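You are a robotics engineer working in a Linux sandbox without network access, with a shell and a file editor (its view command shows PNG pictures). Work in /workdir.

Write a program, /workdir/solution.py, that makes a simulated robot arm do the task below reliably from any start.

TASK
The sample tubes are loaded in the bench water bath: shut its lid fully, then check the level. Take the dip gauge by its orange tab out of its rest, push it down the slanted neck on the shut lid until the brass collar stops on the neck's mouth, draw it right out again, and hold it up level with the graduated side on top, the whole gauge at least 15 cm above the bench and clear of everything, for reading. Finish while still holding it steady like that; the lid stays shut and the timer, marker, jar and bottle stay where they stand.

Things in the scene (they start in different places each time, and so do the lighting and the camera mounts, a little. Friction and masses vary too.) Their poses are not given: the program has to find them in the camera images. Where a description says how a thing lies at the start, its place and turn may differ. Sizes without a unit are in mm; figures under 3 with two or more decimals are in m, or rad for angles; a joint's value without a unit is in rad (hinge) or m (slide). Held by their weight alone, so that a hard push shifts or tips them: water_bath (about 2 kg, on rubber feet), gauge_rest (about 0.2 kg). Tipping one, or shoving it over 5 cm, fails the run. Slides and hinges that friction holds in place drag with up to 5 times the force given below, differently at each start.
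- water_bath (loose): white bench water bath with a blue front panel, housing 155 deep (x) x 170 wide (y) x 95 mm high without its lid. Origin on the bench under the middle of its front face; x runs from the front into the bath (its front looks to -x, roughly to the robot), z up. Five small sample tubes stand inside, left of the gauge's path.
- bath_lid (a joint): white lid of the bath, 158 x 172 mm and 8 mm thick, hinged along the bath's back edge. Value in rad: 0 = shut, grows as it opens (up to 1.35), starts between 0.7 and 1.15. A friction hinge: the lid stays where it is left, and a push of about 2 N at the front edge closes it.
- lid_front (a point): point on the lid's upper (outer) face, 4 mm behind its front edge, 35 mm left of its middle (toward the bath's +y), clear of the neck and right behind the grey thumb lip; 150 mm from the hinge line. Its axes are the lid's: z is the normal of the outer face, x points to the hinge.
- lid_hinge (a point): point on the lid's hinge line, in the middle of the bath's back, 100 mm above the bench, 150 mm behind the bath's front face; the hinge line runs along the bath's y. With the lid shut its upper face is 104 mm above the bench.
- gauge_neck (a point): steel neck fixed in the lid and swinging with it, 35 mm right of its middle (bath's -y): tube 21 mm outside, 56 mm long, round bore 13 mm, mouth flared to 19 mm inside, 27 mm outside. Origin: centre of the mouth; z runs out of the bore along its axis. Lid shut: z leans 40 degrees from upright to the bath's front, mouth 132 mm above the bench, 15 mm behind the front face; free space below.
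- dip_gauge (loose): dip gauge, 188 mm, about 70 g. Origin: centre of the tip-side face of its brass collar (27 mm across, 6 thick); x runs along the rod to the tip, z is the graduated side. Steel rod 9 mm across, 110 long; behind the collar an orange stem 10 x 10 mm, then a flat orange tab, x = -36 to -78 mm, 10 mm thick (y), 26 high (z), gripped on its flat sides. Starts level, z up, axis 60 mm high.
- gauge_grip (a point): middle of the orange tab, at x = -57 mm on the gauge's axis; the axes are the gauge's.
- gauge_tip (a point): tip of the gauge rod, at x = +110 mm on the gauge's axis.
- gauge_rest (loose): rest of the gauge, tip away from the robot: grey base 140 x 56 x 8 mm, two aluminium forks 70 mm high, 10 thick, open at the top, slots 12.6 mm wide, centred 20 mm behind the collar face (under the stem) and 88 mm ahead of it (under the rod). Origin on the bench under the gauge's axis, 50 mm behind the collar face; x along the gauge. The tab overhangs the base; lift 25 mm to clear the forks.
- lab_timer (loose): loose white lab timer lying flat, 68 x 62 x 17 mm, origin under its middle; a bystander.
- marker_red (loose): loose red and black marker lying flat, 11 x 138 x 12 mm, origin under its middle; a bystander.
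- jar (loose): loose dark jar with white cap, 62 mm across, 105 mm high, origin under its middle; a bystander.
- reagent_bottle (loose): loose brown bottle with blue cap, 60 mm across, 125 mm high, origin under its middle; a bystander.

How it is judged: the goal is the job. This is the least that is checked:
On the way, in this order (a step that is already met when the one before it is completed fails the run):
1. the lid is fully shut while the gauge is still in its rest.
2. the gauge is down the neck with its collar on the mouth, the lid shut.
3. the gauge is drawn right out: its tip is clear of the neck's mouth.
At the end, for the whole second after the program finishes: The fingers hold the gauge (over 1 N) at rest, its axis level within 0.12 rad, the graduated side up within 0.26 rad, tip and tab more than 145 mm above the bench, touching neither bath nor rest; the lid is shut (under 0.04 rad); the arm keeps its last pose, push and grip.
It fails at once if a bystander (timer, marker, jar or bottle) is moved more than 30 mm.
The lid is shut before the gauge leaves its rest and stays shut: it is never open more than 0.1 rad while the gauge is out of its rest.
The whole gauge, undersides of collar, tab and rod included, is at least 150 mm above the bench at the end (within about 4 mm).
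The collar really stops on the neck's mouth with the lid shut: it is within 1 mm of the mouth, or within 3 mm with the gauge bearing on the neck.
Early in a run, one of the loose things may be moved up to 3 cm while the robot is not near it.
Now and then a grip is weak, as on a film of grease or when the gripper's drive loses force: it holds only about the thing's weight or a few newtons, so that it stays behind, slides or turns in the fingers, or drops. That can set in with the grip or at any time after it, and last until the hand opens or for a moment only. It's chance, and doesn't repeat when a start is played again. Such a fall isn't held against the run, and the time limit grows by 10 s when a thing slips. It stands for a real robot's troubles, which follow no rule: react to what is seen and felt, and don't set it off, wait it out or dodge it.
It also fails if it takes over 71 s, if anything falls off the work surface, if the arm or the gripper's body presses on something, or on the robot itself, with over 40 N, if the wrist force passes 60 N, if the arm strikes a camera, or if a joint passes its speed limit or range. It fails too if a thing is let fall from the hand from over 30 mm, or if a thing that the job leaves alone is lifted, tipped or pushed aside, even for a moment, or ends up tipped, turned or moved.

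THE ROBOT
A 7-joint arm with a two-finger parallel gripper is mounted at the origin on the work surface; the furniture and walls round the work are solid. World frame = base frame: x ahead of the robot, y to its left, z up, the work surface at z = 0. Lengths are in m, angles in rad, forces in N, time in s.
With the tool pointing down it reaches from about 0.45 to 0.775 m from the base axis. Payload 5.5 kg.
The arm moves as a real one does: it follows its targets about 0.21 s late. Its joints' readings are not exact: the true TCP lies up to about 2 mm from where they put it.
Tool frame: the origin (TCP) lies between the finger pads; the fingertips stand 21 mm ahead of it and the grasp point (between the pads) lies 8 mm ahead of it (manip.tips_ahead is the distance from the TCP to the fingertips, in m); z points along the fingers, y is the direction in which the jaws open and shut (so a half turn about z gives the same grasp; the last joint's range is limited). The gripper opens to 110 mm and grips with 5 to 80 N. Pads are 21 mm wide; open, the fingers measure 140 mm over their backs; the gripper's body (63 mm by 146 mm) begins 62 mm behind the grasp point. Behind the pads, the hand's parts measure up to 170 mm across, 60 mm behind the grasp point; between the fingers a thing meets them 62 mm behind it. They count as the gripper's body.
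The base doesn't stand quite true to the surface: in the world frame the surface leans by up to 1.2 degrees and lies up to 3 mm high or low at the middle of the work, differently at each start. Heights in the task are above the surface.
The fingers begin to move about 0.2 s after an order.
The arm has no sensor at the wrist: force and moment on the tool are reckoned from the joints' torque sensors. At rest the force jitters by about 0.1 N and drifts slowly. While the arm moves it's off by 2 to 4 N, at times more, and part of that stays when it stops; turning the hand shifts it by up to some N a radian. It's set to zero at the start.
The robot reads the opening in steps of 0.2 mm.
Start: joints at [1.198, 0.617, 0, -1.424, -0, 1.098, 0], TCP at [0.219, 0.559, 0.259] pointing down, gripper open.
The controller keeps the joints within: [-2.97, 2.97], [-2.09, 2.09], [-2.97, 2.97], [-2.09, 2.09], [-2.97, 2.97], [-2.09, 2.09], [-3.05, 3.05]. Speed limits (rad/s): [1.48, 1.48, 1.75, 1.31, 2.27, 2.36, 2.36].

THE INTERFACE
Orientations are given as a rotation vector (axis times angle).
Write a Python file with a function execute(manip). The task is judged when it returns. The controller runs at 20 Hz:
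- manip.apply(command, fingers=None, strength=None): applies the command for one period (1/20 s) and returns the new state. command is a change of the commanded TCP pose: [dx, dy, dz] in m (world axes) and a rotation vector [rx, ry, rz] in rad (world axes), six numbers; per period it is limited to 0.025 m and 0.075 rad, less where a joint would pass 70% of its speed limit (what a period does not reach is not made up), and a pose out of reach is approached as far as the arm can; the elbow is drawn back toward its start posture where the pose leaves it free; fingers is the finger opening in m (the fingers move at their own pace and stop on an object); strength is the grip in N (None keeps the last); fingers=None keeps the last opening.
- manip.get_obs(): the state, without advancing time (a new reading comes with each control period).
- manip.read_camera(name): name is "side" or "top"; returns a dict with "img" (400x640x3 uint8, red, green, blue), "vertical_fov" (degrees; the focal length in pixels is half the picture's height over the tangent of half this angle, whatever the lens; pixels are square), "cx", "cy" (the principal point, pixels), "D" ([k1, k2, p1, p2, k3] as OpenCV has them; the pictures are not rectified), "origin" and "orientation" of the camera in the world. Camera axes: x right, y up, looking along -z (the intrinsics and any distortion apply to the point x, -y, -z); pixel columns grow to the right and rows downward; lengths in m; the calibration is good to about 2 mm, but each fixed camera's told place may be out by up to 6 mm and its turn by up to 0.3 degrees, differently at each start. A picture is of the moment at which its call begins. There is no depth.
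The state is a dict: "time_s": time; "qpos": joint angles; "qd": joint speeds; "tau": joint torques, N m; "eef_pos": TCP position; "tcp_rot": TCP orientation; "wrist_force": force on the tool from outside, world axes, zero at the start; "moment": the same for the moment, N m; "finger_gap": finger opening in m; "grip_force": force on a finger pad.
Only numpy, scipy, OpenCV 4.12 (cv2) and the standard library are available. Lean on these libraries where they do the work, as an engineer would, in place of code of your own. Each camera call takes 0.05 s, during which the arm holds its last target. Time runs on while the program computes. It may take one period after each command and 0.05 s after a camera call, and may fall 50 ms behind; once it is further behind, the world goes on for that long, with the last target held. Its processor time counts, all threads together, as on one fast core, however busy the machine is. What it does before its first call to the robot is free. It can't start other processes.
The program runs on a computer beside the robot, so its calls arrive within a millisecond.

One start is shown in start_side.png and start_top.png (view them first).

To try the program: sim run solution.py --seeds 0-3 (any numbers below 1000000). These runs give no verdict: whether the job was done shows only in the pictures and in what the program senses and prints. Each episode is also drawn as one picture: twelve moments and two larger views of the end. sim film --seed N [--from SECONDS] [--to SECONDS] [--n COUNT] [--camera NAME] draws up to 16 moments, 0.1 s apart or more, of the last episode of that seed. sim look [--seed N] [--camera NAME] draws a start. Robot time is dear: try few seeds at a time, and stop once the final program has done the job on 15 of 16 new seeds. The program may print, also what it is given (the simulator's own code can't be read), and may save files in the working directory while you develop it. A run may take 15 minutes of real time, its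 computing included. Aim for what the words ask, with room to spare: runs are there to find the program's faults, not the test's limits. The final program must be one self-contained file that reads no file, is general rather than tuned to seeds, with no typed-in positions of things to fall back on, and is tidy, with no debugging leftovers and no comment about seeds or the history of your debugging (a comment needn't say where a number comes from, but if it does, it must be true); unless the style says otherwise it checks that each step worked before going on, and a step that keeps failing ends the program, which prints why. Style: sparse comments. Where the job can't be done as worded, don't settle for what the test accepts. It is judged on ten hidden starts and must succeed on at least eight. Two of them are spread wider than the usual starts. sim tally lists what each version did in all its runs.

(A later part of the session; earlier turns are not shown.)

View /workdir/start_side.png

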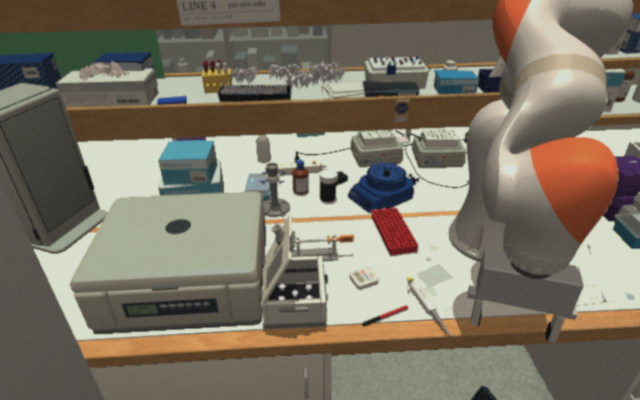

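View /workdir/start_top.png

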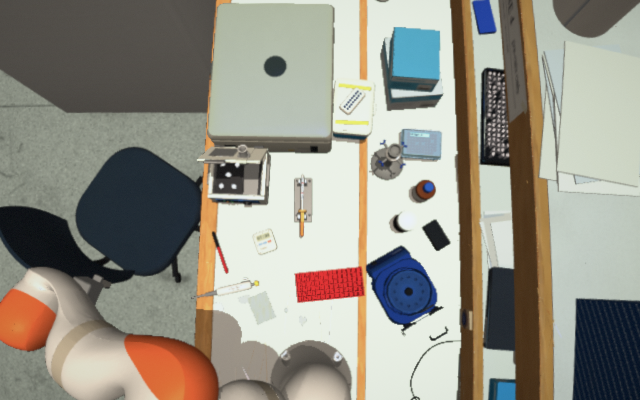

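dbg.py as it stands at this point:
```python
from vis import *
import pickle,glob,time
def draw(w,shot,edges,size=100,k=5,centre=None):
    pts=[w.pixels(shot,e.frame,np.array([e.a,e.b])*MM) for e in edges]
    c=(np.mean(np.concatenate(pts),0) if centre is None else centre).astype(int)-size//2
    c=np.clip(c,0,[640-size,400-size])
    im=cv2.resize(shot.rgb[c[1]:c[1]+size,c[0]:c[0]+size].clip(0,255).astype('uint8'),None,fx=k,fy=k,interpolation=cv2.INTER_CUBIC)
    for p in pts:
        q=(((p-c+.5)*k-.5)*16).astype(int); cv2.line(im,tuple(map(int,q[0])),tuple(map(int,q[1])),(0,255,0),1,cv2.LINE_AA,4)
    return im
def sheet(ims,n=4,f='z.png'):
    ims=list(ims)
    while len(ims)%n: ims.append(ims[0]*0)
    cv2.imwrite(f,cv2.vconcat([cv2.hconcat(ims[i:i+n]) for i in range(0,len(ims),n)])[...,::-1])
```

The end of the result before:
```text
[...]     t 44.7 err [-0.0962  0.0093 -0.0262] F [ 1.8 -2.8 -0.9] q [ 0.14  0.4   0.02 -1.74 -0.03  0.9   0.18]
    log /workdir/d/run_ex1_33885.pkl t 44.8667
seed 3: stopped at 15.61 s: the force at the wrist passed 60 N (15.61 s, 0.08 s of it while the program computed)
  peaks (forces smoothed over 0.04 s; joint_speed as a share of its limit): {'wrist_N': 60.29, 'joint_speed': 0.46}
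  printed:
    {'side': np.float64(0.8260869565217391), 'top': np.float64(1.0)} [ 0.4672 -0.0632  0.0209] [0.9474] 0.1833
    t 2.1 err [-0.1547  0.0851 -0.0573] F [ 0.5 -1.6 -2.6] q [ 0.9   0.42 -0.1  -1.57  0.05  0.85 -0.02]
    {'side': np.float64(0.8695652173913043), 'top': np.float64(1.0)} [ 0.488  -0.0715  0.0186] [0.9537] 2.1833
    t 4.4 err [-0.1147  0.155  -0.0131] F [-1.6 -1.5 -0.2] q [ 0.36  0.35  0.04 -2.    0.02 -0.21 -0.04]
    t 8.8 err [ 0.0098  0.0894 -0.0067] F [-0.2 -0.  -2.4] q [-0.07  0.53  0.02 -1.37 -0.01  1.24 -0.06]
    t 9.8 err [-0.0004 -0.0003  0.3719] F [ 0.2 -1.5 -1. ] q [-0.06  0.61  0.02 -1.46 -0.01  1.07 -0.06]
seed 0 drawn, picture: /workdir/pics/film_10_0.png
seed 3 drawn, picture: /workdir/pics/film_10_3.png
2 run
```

```bash
cd /workdir; cat > t2.py <<'E'
from dbg import *
np.set_printoptions(precision=2,suppress=True,linewidth=200)
log=pickle.load(open('d/run_ex1_33885.pkl','rb'))
c=None
for e in log:
    if e[0]=='a':
        o=e[3];t=o['time_s']
        if 10<t<15.6 and round(t*20)%3==0 or 14.3<t<15 or 24.1<t<25.2 or 31<t<38.7 and round(t*20)%4==0: print('%.2f'%t,o['eef_pos']*1e3,o['wrist_force'],o['moment'],round(o['finger_gap']*1e3,1),round(o['grip_force'],1))
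sh=[(Shot(e[1],e[2]),e[3]) for e in log if e[0]=='c']
w=World();ims=[]
for i,(s,o) in enumerate(sh):
    if i<4: continue
    w.tcp=pose(o['eef_pos'],turn(o['tcp_rot']))
    im=draw(w,s,[Edge('hand',(0,0,0),(0,0,21),X),Edge('hand',(0,-20,21),(0,20,21),X)],120,4)
    cv2.putText(im,'%d %.1f'%(i,o['time_s']),(5,20),0,.6,(255,0,255),2); ims.append(im)
sheet(ims[:12]);sheet(ims[12:28],f='z2.png')
E
python3 t2.py
```

View /workdir/z.png

View /workdir/z2.png

```text
10.21 [582.86 184.86 240.14] [ 2.49 -4.2   1.37] [-0.77 -0.43  0.19] 0.5 0.0
10.36 [581.96 184.89 237.42] [ 3.17 -4.62  1.22] [-0.83 -0.49  0.21] 0.5 0.0
10.51 [578.09 185.15 234.05] [ 2.91 -2.42 -0.08] [-0.39 -0.48  0.16] 0.5 0.0
10.66 [573.21 185.49 230.41] [ 4.32 -4.4   0.09] [-0.73 -0.71  0.26] 0.5 0.0
10.81 [568.49 185.82 226.71] [ 6.96 -3.83  6.22] [-0.68 -1.24  0.19] 0.5 3.3
10.96 [563.82 186.11 222.66] [ 9.88 -3.28  1.46] [-0.52 -1.86  0.21] 0.5 3.2
11.11 [559.16 186.42 218.29] [ 9.05 -4.51  1.06] [-0.7  -1.76  0.18] 0.5 3.1
11.26 [554.67 186.72 213.7 ] [ 8.56 -4.    1.77] [-0.63 -1.67  0.13] 0.5 3.1
11.41 [550.4  187.01 208.91] [ 9.79 -2.9   1.71] [-0.42 -1.88  0.18] 0.5 3.1
11.56 [546.36 187.28 203.91] [10.21 -2.26  2.51] [-0.34 -1.95  0.17] 0.5 3.1
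11.71 [542.57 187.55 198.73] [11.62 -2.85  2.43] [-0.44 -2.19  0.24] 0.5 3.0
11.86 [539.04 187.8  193.38] [11.   -2.63  1.86] [-0.35 -2.12  0.19] 0.5 3.0
12.01 [535.77 188.02 187.87] [10.95 -3.02  1.93] [-0.4  -2.1   0.19] 0.5 3.0
12.16 [532.75 188.23 182.2 ] [10.94 -2.21  3.04] [-0.35 -2.06  0.18] 0.5 3.0
12.31 [529.91 188.29 176.35] [ 9.46 -2.3   3.55] [-0.38 -1.8   0.13] 0.5 2.9
12.46 [527.52 188.45 170.44] [10.44 -3.17  3.02] [-0.51 -2.01  0.16] 0.5 2.9
12.61 [525.36 188.58 164.41] [10.65 -2.84  4.06] [-0.46 -2.03  0.18] 0.5 2.9
12.76 [523.35 188.71 158.24] [10.54 -2.12  4.73] [-0.34 -1.93  0.16] 0.5 2.9
12.91 [520.56 188.87 152.  ] [ 9.29 -4.27  4.89] [-0.71 -1.72  0.17] 0.5 2.8
13.06 [517.13 189.06 145.71] [10.18 -3.86  5.28] [-0.66 -1.87  0.22] 0.5 2.8
13.21 [513.76 189.26 139.53] [ 8.36 -4.49  4.23] [-0.72 -1.58  0.17] 0.5 2.7
13.36 [512.03 189.33 136.33] [ 6.67 -4.93  5.04] [-0.82 -1.26  0.1 ] 0.5 2.7
13.51 [511.57 189.36 135.43] [ 6.6  -4.04  5.2 ] [-0.67 -1.21  0.06] 0.5 2.6
13.66 [511.47 189.37 135.21] [ 7.   -4.59  4.9 ] [-0.76 -1.33  0.08] 0.5 2.6
13.81 [511.45 189.37 135.13] [ 6.8  -4.43  5.03] [-0.73 -1.32  0.09] 0.5 2.6
13.96 [511.4  189.37 134.94] [ 6.54 -4.18  5.24] [-0.68 -1.26  0.05] 0.5 2.6
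14.11 [511.32 189.38 134.53] [ 6.63 -3.78  5.29] [-0.63 -1.27  0.07] 0.5 2.6
14.26 [511.19 189.4  133.9 ] [ 6.38 -3.65  5.56] [-0.6  -1.23  0.07] 0.5 2.7
14.31 [511.14 189.4  133.64] [ 6.67 -3.78  5.26] [-0.61 -1.28  0.07] 0.5 2.6
14.36 [511.09 189.41 133.36] [ 7.35 -3.85  5.23] [-0.63 -1.35  0.09] 0.5 2.6
14.41 [511.03 189.41 133.06] [ 7.47 -4.29  5.49] [-0.71 -1.36  0.11] 0.5 2.7
14.46 [510.96 189.42 132.74] [ 7.34 -4.63  5.13] [-0.74 -1.4   0.1 ] 0.5 2.6
14.51 [510.9  189.43 132.41] [ 7.14 -4.46  5.87] [-0.74 -1.36  0.11] 0.5 2.7
14.56 [510.84 189.43 132.06] [ 7.19 -4.66  5.1 ] [-0.74 -1.34  0.08] 0.5 2.7
14.61 [510.77 189.43 131.69] [ 7.91 -4.82  5.09] [-0.76 -1.47  0.12] 0.5 2.7
14.66 [510.71 189.44 131.31] [ 7.76 -4.46  4.74] [-0.68 -1.53  0.12] 0.5 2.7
14.71 [510.65 189.45 130.92] [ 7.2  -4.09 10.73] [-0.53 -1.38  0.11] 0.5 5.9
14.76 [510.64 189.52 130.7 ] [ 4.6  -4.74 21.19] [-0.58 -0.85  0.16] 0.5 11.2
14.81 [510.62 189.58 130.5 ] [ 2.29 -5.18 31.94] [-0.64 -0.38  0.16] 0.5 16.2
14.86 [510.6  189.64 130.33] [-0.02 -5.9  40.65] [-0.74  0.06  0.16] 0.5 20.6
14.91 [510.58 189.67 130.21] [-1.36 -6.59 46.64] [-0.86  0.34  0.17] 0.5 23.7
14.96 [510.58 189.7  130.15] [-2.44 -6.82 51.02] [-0.92  0.54  0.16] 0.5 25.9
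15.01 [510.58 189.7  130.11] [-3.27 -7.13 53.86] [-0.98  0.7   0.15] 0.5 27.3
15.16 [510.58 189.71 130.06] [-4.37 -7.72 57.52] [-1.09  0.92  0.14] 0.5 29.1
15.46 [510.54 189.7  130.17] [-1.77 -7.23 45.96] [-1.03  0.42  0.15] 0.5 23.4
24.22 [ 422.94 -101.96   71.22] [ 3.31 -3.39 -0.82] [-0.53 -0.42  0.16] 44.9 0.0
24.27 [ 422.94 -101.96   71.21] [ 3.3  -3.43 -0.85] [-0.54 -0.44  0.15] 44.9 0.0
24.32 [ 422.94 -101.96   71.21] [ 3.29 -3.47 -0.84] [-0.55 -0.43  0.15] 44.9 0.0
24.37 [ 422.94 -101.96   71.21] [ 3.38 -3.52 -0.82] [-0.57 -0.45  0.16] 44.9 0.0
24.42 [ 422.94 -101.96   71.2 ] [ 3.34 -3.58 -0.82] [-0.57 -0.45  0.14] 35.8 0.0
24.47 [ 422.94 -101.96   71.2 ] [ 3.31 -3.58 -0.84] [-0.57 -0.43  0.15] 19.0 0.0
24.52 [ 422.94 -101.97   71.21] [ 3.05 -3.17 -0.63] [-0.51 -0.41  0.15] 9.8 59.9
24.57 [ 422.95 -101.96   71.2 ] [ 3.28 -3.21 -0.59] [-0.5  -0.43  0.15] 9.8 59.9
24.62 [ 422.95 -101.96   71.2 ] [ 3.25 -3.16 -0.58] [-0.51 -0.42  0.15] 9.8 59.9
24.67 [ 422.95 -101.97   71.21] [ 3.21 -3.2  -0.58] [-0.5  -0.42  0.15] 9.8 59.9
24.72 [ 422.94 -101.96   71.2 ] [ 3.18 -3.22 -0.54] [-0.51 -0.41  0.15] 9.8 59.9
24.77 [ 422.94 -101.96   71.21] [ 3.17 -3.21 -0.54] [-0.5  -0.41  0.15] 9.8 59.9
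24.82 [ 422.94 -101.97   71.2 ] [ 3.14 -3.21 -0.57] [-0.5  -0.42  0.14] 9.8 59.9
24.87 [ 422.94 -101.97   71.2 ] [ 3.17 -3.24 -0.56] [-0.5  -0.41  0.15] 9.8 59.9
24.92 [ 422.94 -101.97   71.2 ] [ 3.15 -3.19 -0.54] [-0.5  -0.42  0.15] 9.8 59.9
24.97 [ 422.95 -101.96   71.2 ] [ 3.16 -3.2  -0.53] [-0.51 -0.41  0.15] 9.8 59.9
25.02 [ 422.94 -101.96   71.2 ] [ 3.17 -3.17 -0.53] [-0.5  -0.41  0.15] 9.8 59.9
25.07 [ 422.94 -101.97   71.2 ] [ 3.18 -3.19 -0.56] [-0.5  -0.41  0.14] 9.8 59.9
25.12 [ 422.94 -101.96   71.2 ] [ 3.14 -3.27 -0.54] [-0.5  -0.41  0.14] 9.8 59.9
25.17 [ 422.94 -101.97   71.2 ] [ 3.16 -3.2  -0.62] [-0.5  -0.41  0.14] 9.8 59.9
31.02 [398.34 110.71 274.95] [ 1.35 -3.91 -3.47] [-0.41 -1.61  0.56] 9.8 59.9
31.22 [398.83 110.68 274.38] [ 1.5  -3.8  -3.52] [-0.39 -1.66  0.55] 9.8 59.9
31.42 [398.91 110.68 274.29] [ 1.72 -3.78 -3.66] [-0.39 -1.7   0.56] 9.8 59.9
31.62 [398.97 110.67 274.22] [ 1.45 -3.92 -3.44] [-0.4  -1.65  0.55] 9.8 59.9
31.82 [399.19 110.65 273.95] [ 1.53 -3.77 -3.17] [-0.39 -1.62  0.54] 9.8 59.9
32.02 [399.6  110.63 273.45] [ 2.21 -3.35 -3.14] [-0.36 -1.7   0.52] 9.8 59.9
32.22 [400.2  110.58 272.73] [ 1.46 -3.48 -3.27] [-0.36 -1.62  0.5 ] 9.8 59.9
32.42 [400.98 110.53 271.78] [ 1.63 -2.5  -3.41] [-0.24 -1.66  0.39] 9.8 59.9
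32.62 [401.94 110.46 270.62] [ 0.97 -4.48 -3.6 ] [-0.46 -1.62  0.62] 9.8 59.9
32.82 [403.06 110.38 269.26] [ 0.16 -3.75 -2.37] [-0.43 -1.36  0.48] 9.8 59.9
33.02 [404.34 110.28 267.71] [-0.06 -3.21 -2.27] [-0.36 -1.33  0.42] 9.8 59.9
33.22 [405.76 110.19 265.98] [ 1.17 -3.2  -2.86] [-0.35 -1.54  0.46] 9.8 59.9
33.42 [407.32 110.08 264.09] [ 1.72 -2.86 -3.01] [-0.3  -1.61  0.43] 9.8 59.9
33.62 [409.01 109.96 262.04] [ 1.29 -2.77 -4.5 ] [-0.24 -1.76  0.4 ] 9.8 59.9
33.82 [410.83 109.83 259.85] [ 1.6  -2.76 -3.1 ] [-0.28 -1.68  0.4 ] 9.8 59.9
34.02 [412.8  109.7  257.53] [ 1.46 -3.7  -2.53] [-0.38 -1.73  0.51] 9.8 59.9
34.22 [414.83 109.56 255.08] [ 1.46 -3.69 -3.14] [-0.36 -1.83  0.5 ] 9.8 59.9
34.42 [416.96 109.41 252.52] [ 3.38 -4.35 -2.44] [-0.45 -1.99  0.65] 9.8 59.9
34.62 [419.16 109.26 249.85] [ 2.47 -2.9  -1.68] [-0.32 -1.81  0.43] 9.8 59.9
34.82 [421.45 109.09 247.1 ] [ 2.68 -3.47 -0.99] [-0.4  -1.76  0.52] 9.8 59.9
35.02 [423.8  108.94 244.26] [ 2.81 -2.58 -2.97] [-0.2  -2.04  0.39] 9.8 59.9
35.22 [426.21 108.77 241.36] [ 2.1  -3.17 -2.76] [-0.27 -1.99  0.45] 9.8 59.9
35.42 [428.66 108.59 238.39] [ 2.52 -4.57 -2.39] [-0.42 -2.01  0.65] 9.8 59.9
35.62 [431.16 108.42 235.38] [ 2.76 -3.86 -1.95] [-0.35 -2.02  0.56] 9.8 59.9
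35.82 [433.69 108.25 232.34] [ 0.99 -3.87 -0.95] [-0.38 -1.72  0.49] 9.8 59.9
36.02 [436.24 108.06 229.27] [ 3.02 -3.35  1.26] [-0.38 -1.69  0.48] 9.8 59.9
36.22 [438.81 107.89 226.18] [ 5.13 -2.62 -0.25] [-0.22 -2.18  0.46] 9.8 59.9
36.42 [441.38 107.71 223.1 ] [ 3.02 -2.92 -1.12] [-0.23 -2.07  0.42] 9.8 59.9
36.62 [443.94 107.53 220.01] [ 3.14 -2.42  0.07] [-0.21 -1.97  0.34] 9.8 59.9
36.82 [446.49 107.34 216.95] [ 4.65 -3.34  1.14] [-0.34 -2.02  0.48] 9.8 59.9
37.02 [449.02 107.16 213.92] [ 5.05 -2.76 -0.37] [-0.22 -2.31  0.41] 9.8 59.9
37.22 [451.51 106.99 210.92] [ 5.07 -4.67  1.9 ] [-0.5  -2.04  0.64] 9.8 59.9
37.42 [453.96 106.81 207.98] [ 6.06 -4.6   1.64] [-0.49 -2.22  0.66] 9.8 59.9
37.62 [456.37 106.64 205.1 ] [ 6.16 -4.87  1.28] [-0.49 -2.31  0.68] 9.8 59.9
37.82 [458.71 106.47 202.3 ] [ 5.72 -3.38  2.61] [-0.35 -2.12  0.44] 9.8 59.9
38.02 [460.99 106.31 199.57] [ 5.79 -3.16  2.73] [-0.32 -2.14  0.41] 9.8 59.9
38.22 [463.19 106.14 196.95] [ 7.65 -5.26  3.2 ] [-0.55 -2.34  0.72] 9.8 59.9
38.42 [464.84 106.03 194.96] [ 8.47 -4.13  3.88] [-0.44 -2.35  0.57] 9.8 59.9
38.62 [465.25 106.   194.49] [ 7.96 -4.05  3.59] [-0.42 -2.36  0.57] 9.8 59.9
```

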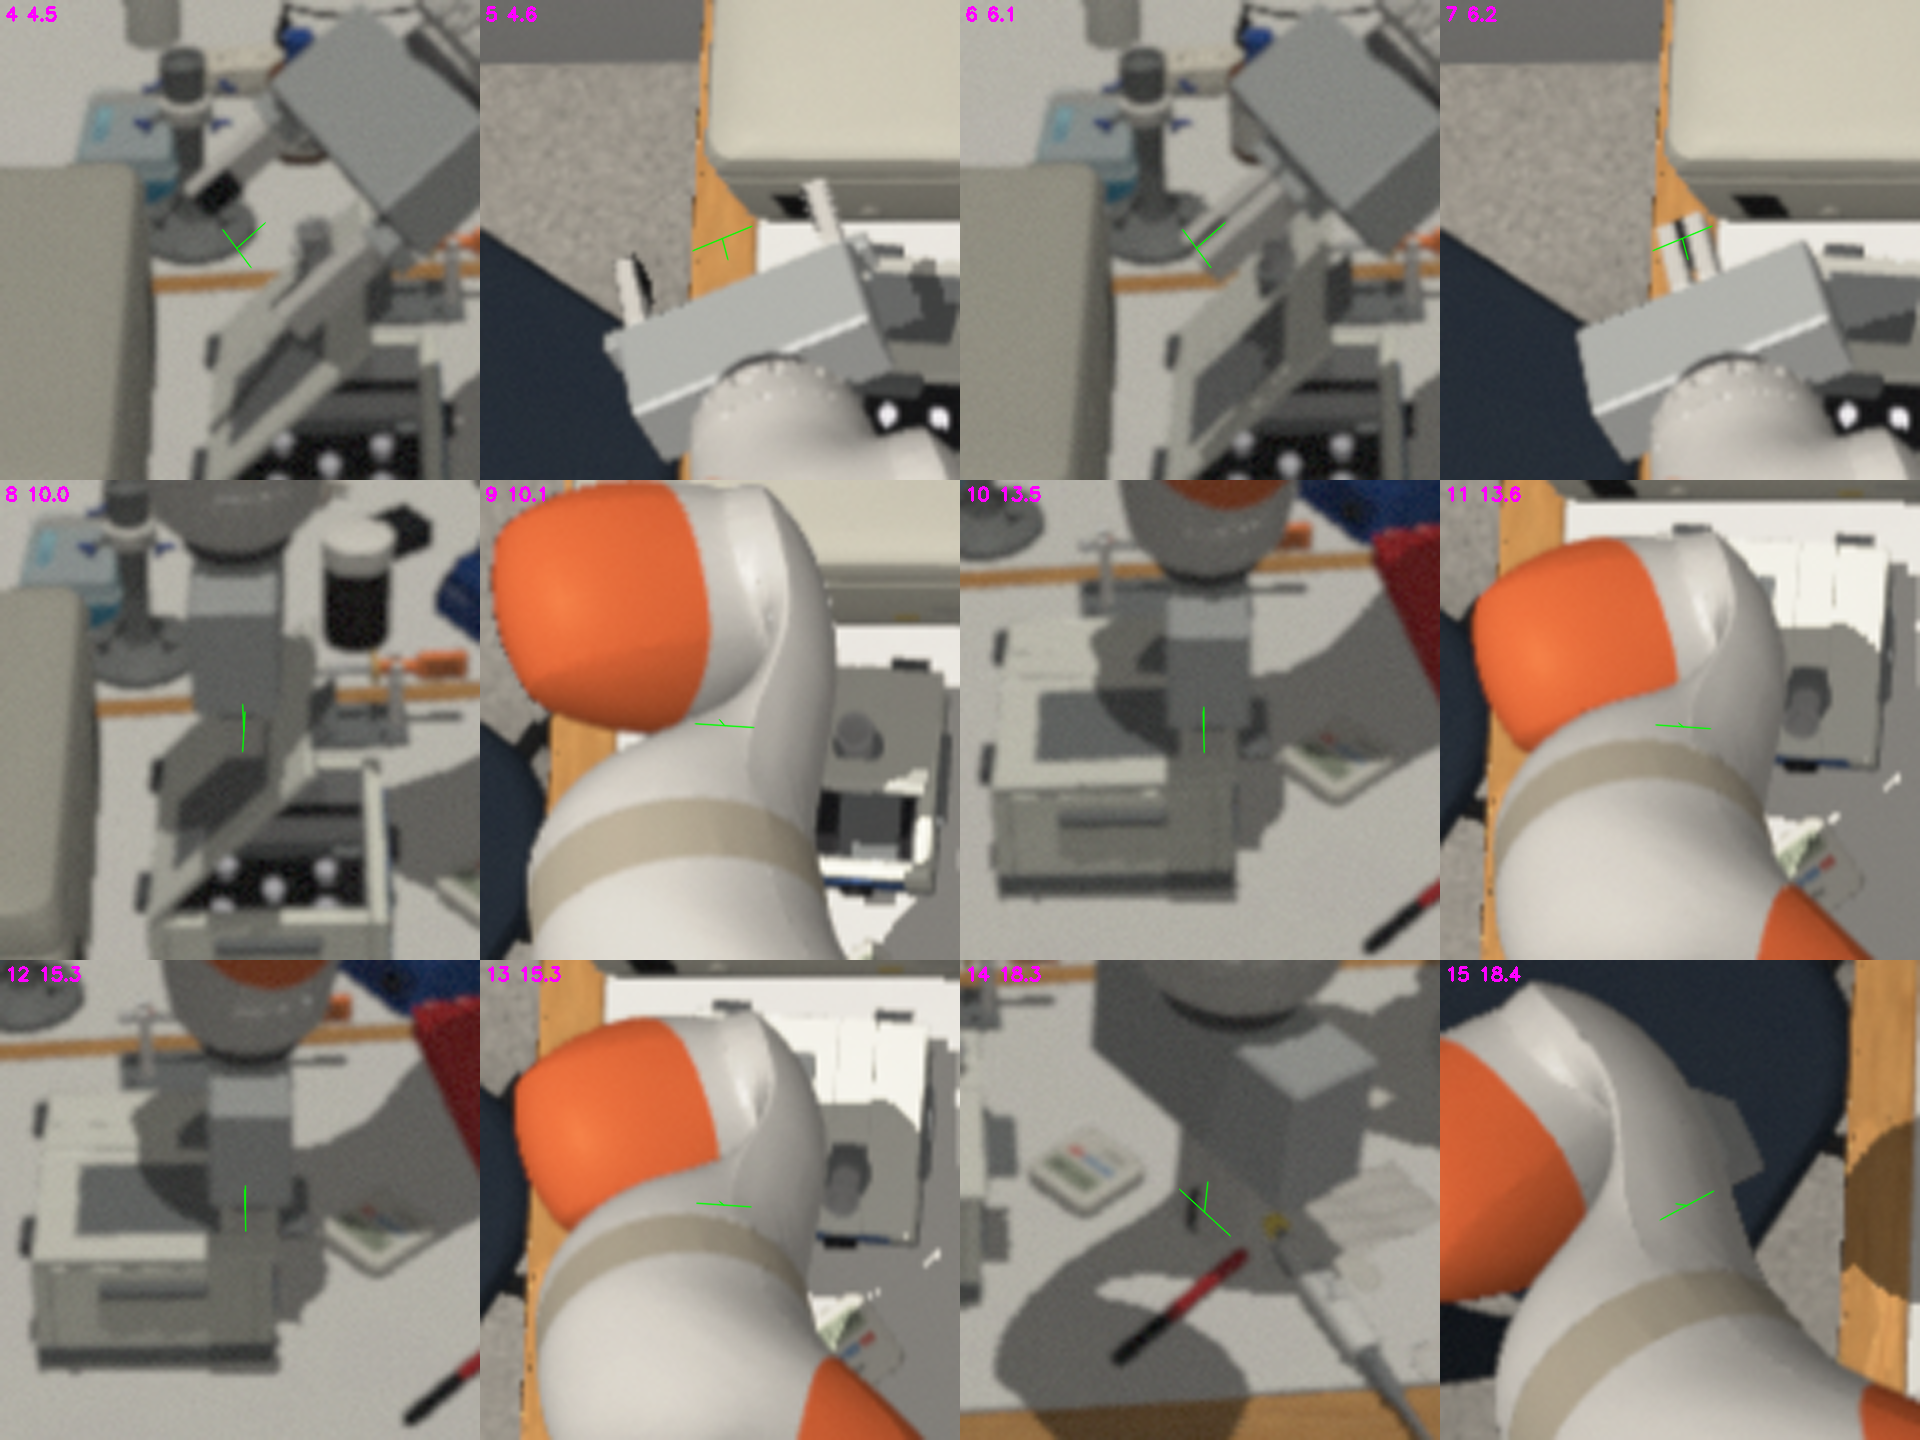

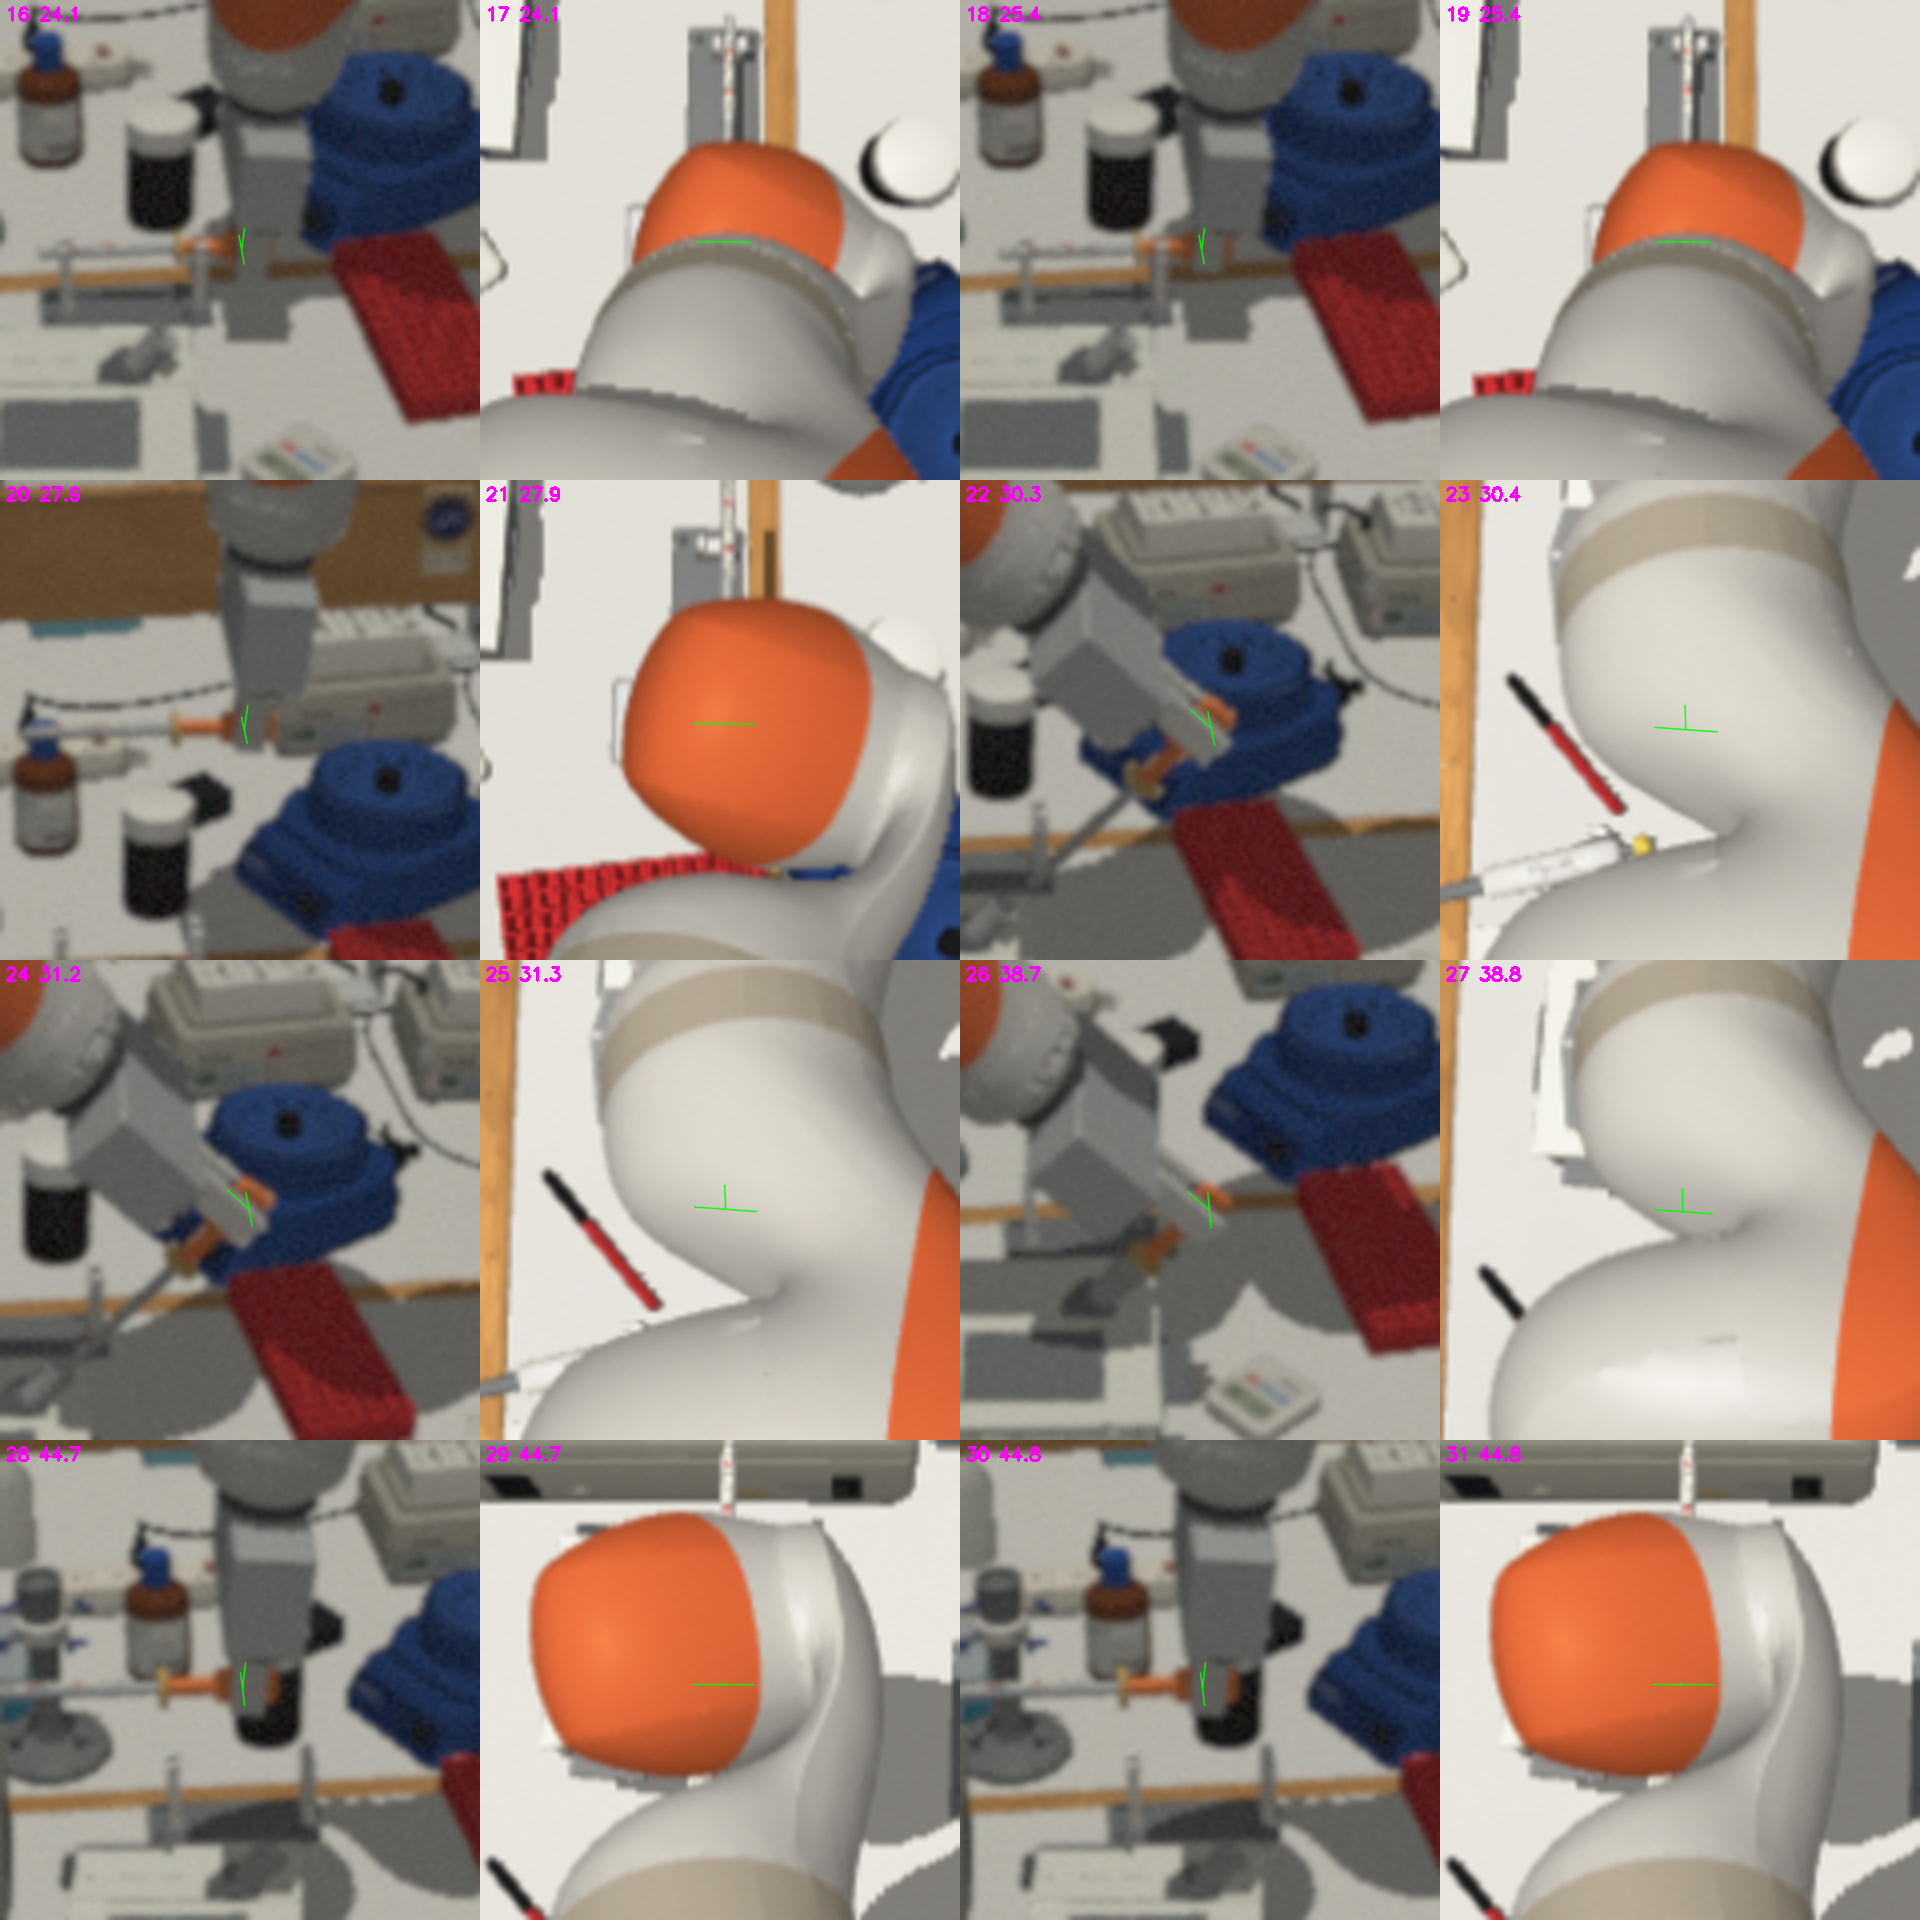

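```bash
cd /workdir; cat > t3.py <<'E'
from dbg import *
np.set_printoptions(precision=4,suppress=True,linewidth=200)
log=pickle.load(open('d/run_ex1_33885.pkl','rb'))
sh=[(Shot(e[1],e[2]),e[3]) for e in log if e[0]=='c']
w=World();ims=[]
E=[]
for sx in(-31.5,31.5):
    for sy in(-73,73): E.append(Edge('hand',(sx,sy,-54),(sx,sy,-126),X))
    for z in(-54,-126): E.append(Edge('hand',(sx,-73,z),(sx,73,z),X))
for sy in(-73,73):
    for z in(-54,-126): E.append(Edge('hand',(-31.5,sy,z),(31.5,sy,z),X))
E+=[Edge('hand',(-10.5,0,21),(-10.5,0,-10),X)]
for i in(6,7,14,24,2,3):
    s,o=sh[i];w.tcp=pose(o['eef_pos'],turn(o['tcp_rot']))
    ims.append(draw(w,s,E,120,5))
sheet(ims,3)
for i in(0,2,4,6,8,14):
    w=World();w.reset('bath',[.489,.147,-.066]);w.reset('lid',.82 if i<14 else 0,[.003]); w.reset('side',0,[1e-5]*6);w.reset('bench',0,[1e-5]*3)
    print(sh[i][1]['time_s'],w.fit([sh[i][0]],lambda s:bath_edges('side',i==14),(6,4,2)),w['bath'])
E
python3 t3.py
```

View /workdir/z.png

```text
0.0 {'side': np.float64(0.8461538461538463)} [ 0.4881  0.1558 -0.0536]
2.1 {'side': np.float64(0.8076923076923077)} [ 0.4879  0.1554 -0.0563]
4.5083 {'side': np.float64(0.6000000000000001)} [ 0.491   0.1385 -0.0576]
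6.1083 {'side': np.float64(0.72)} [ 0.4908  0.1382 -0.0551]
10.0083 {'side': np.float64(0.76)} [ 0.4904  0.1398 -0.0613]
18.3083 {'side': np.float64(0.7894736842105263)} [ 0.4901  0.141  -0.0613]
```

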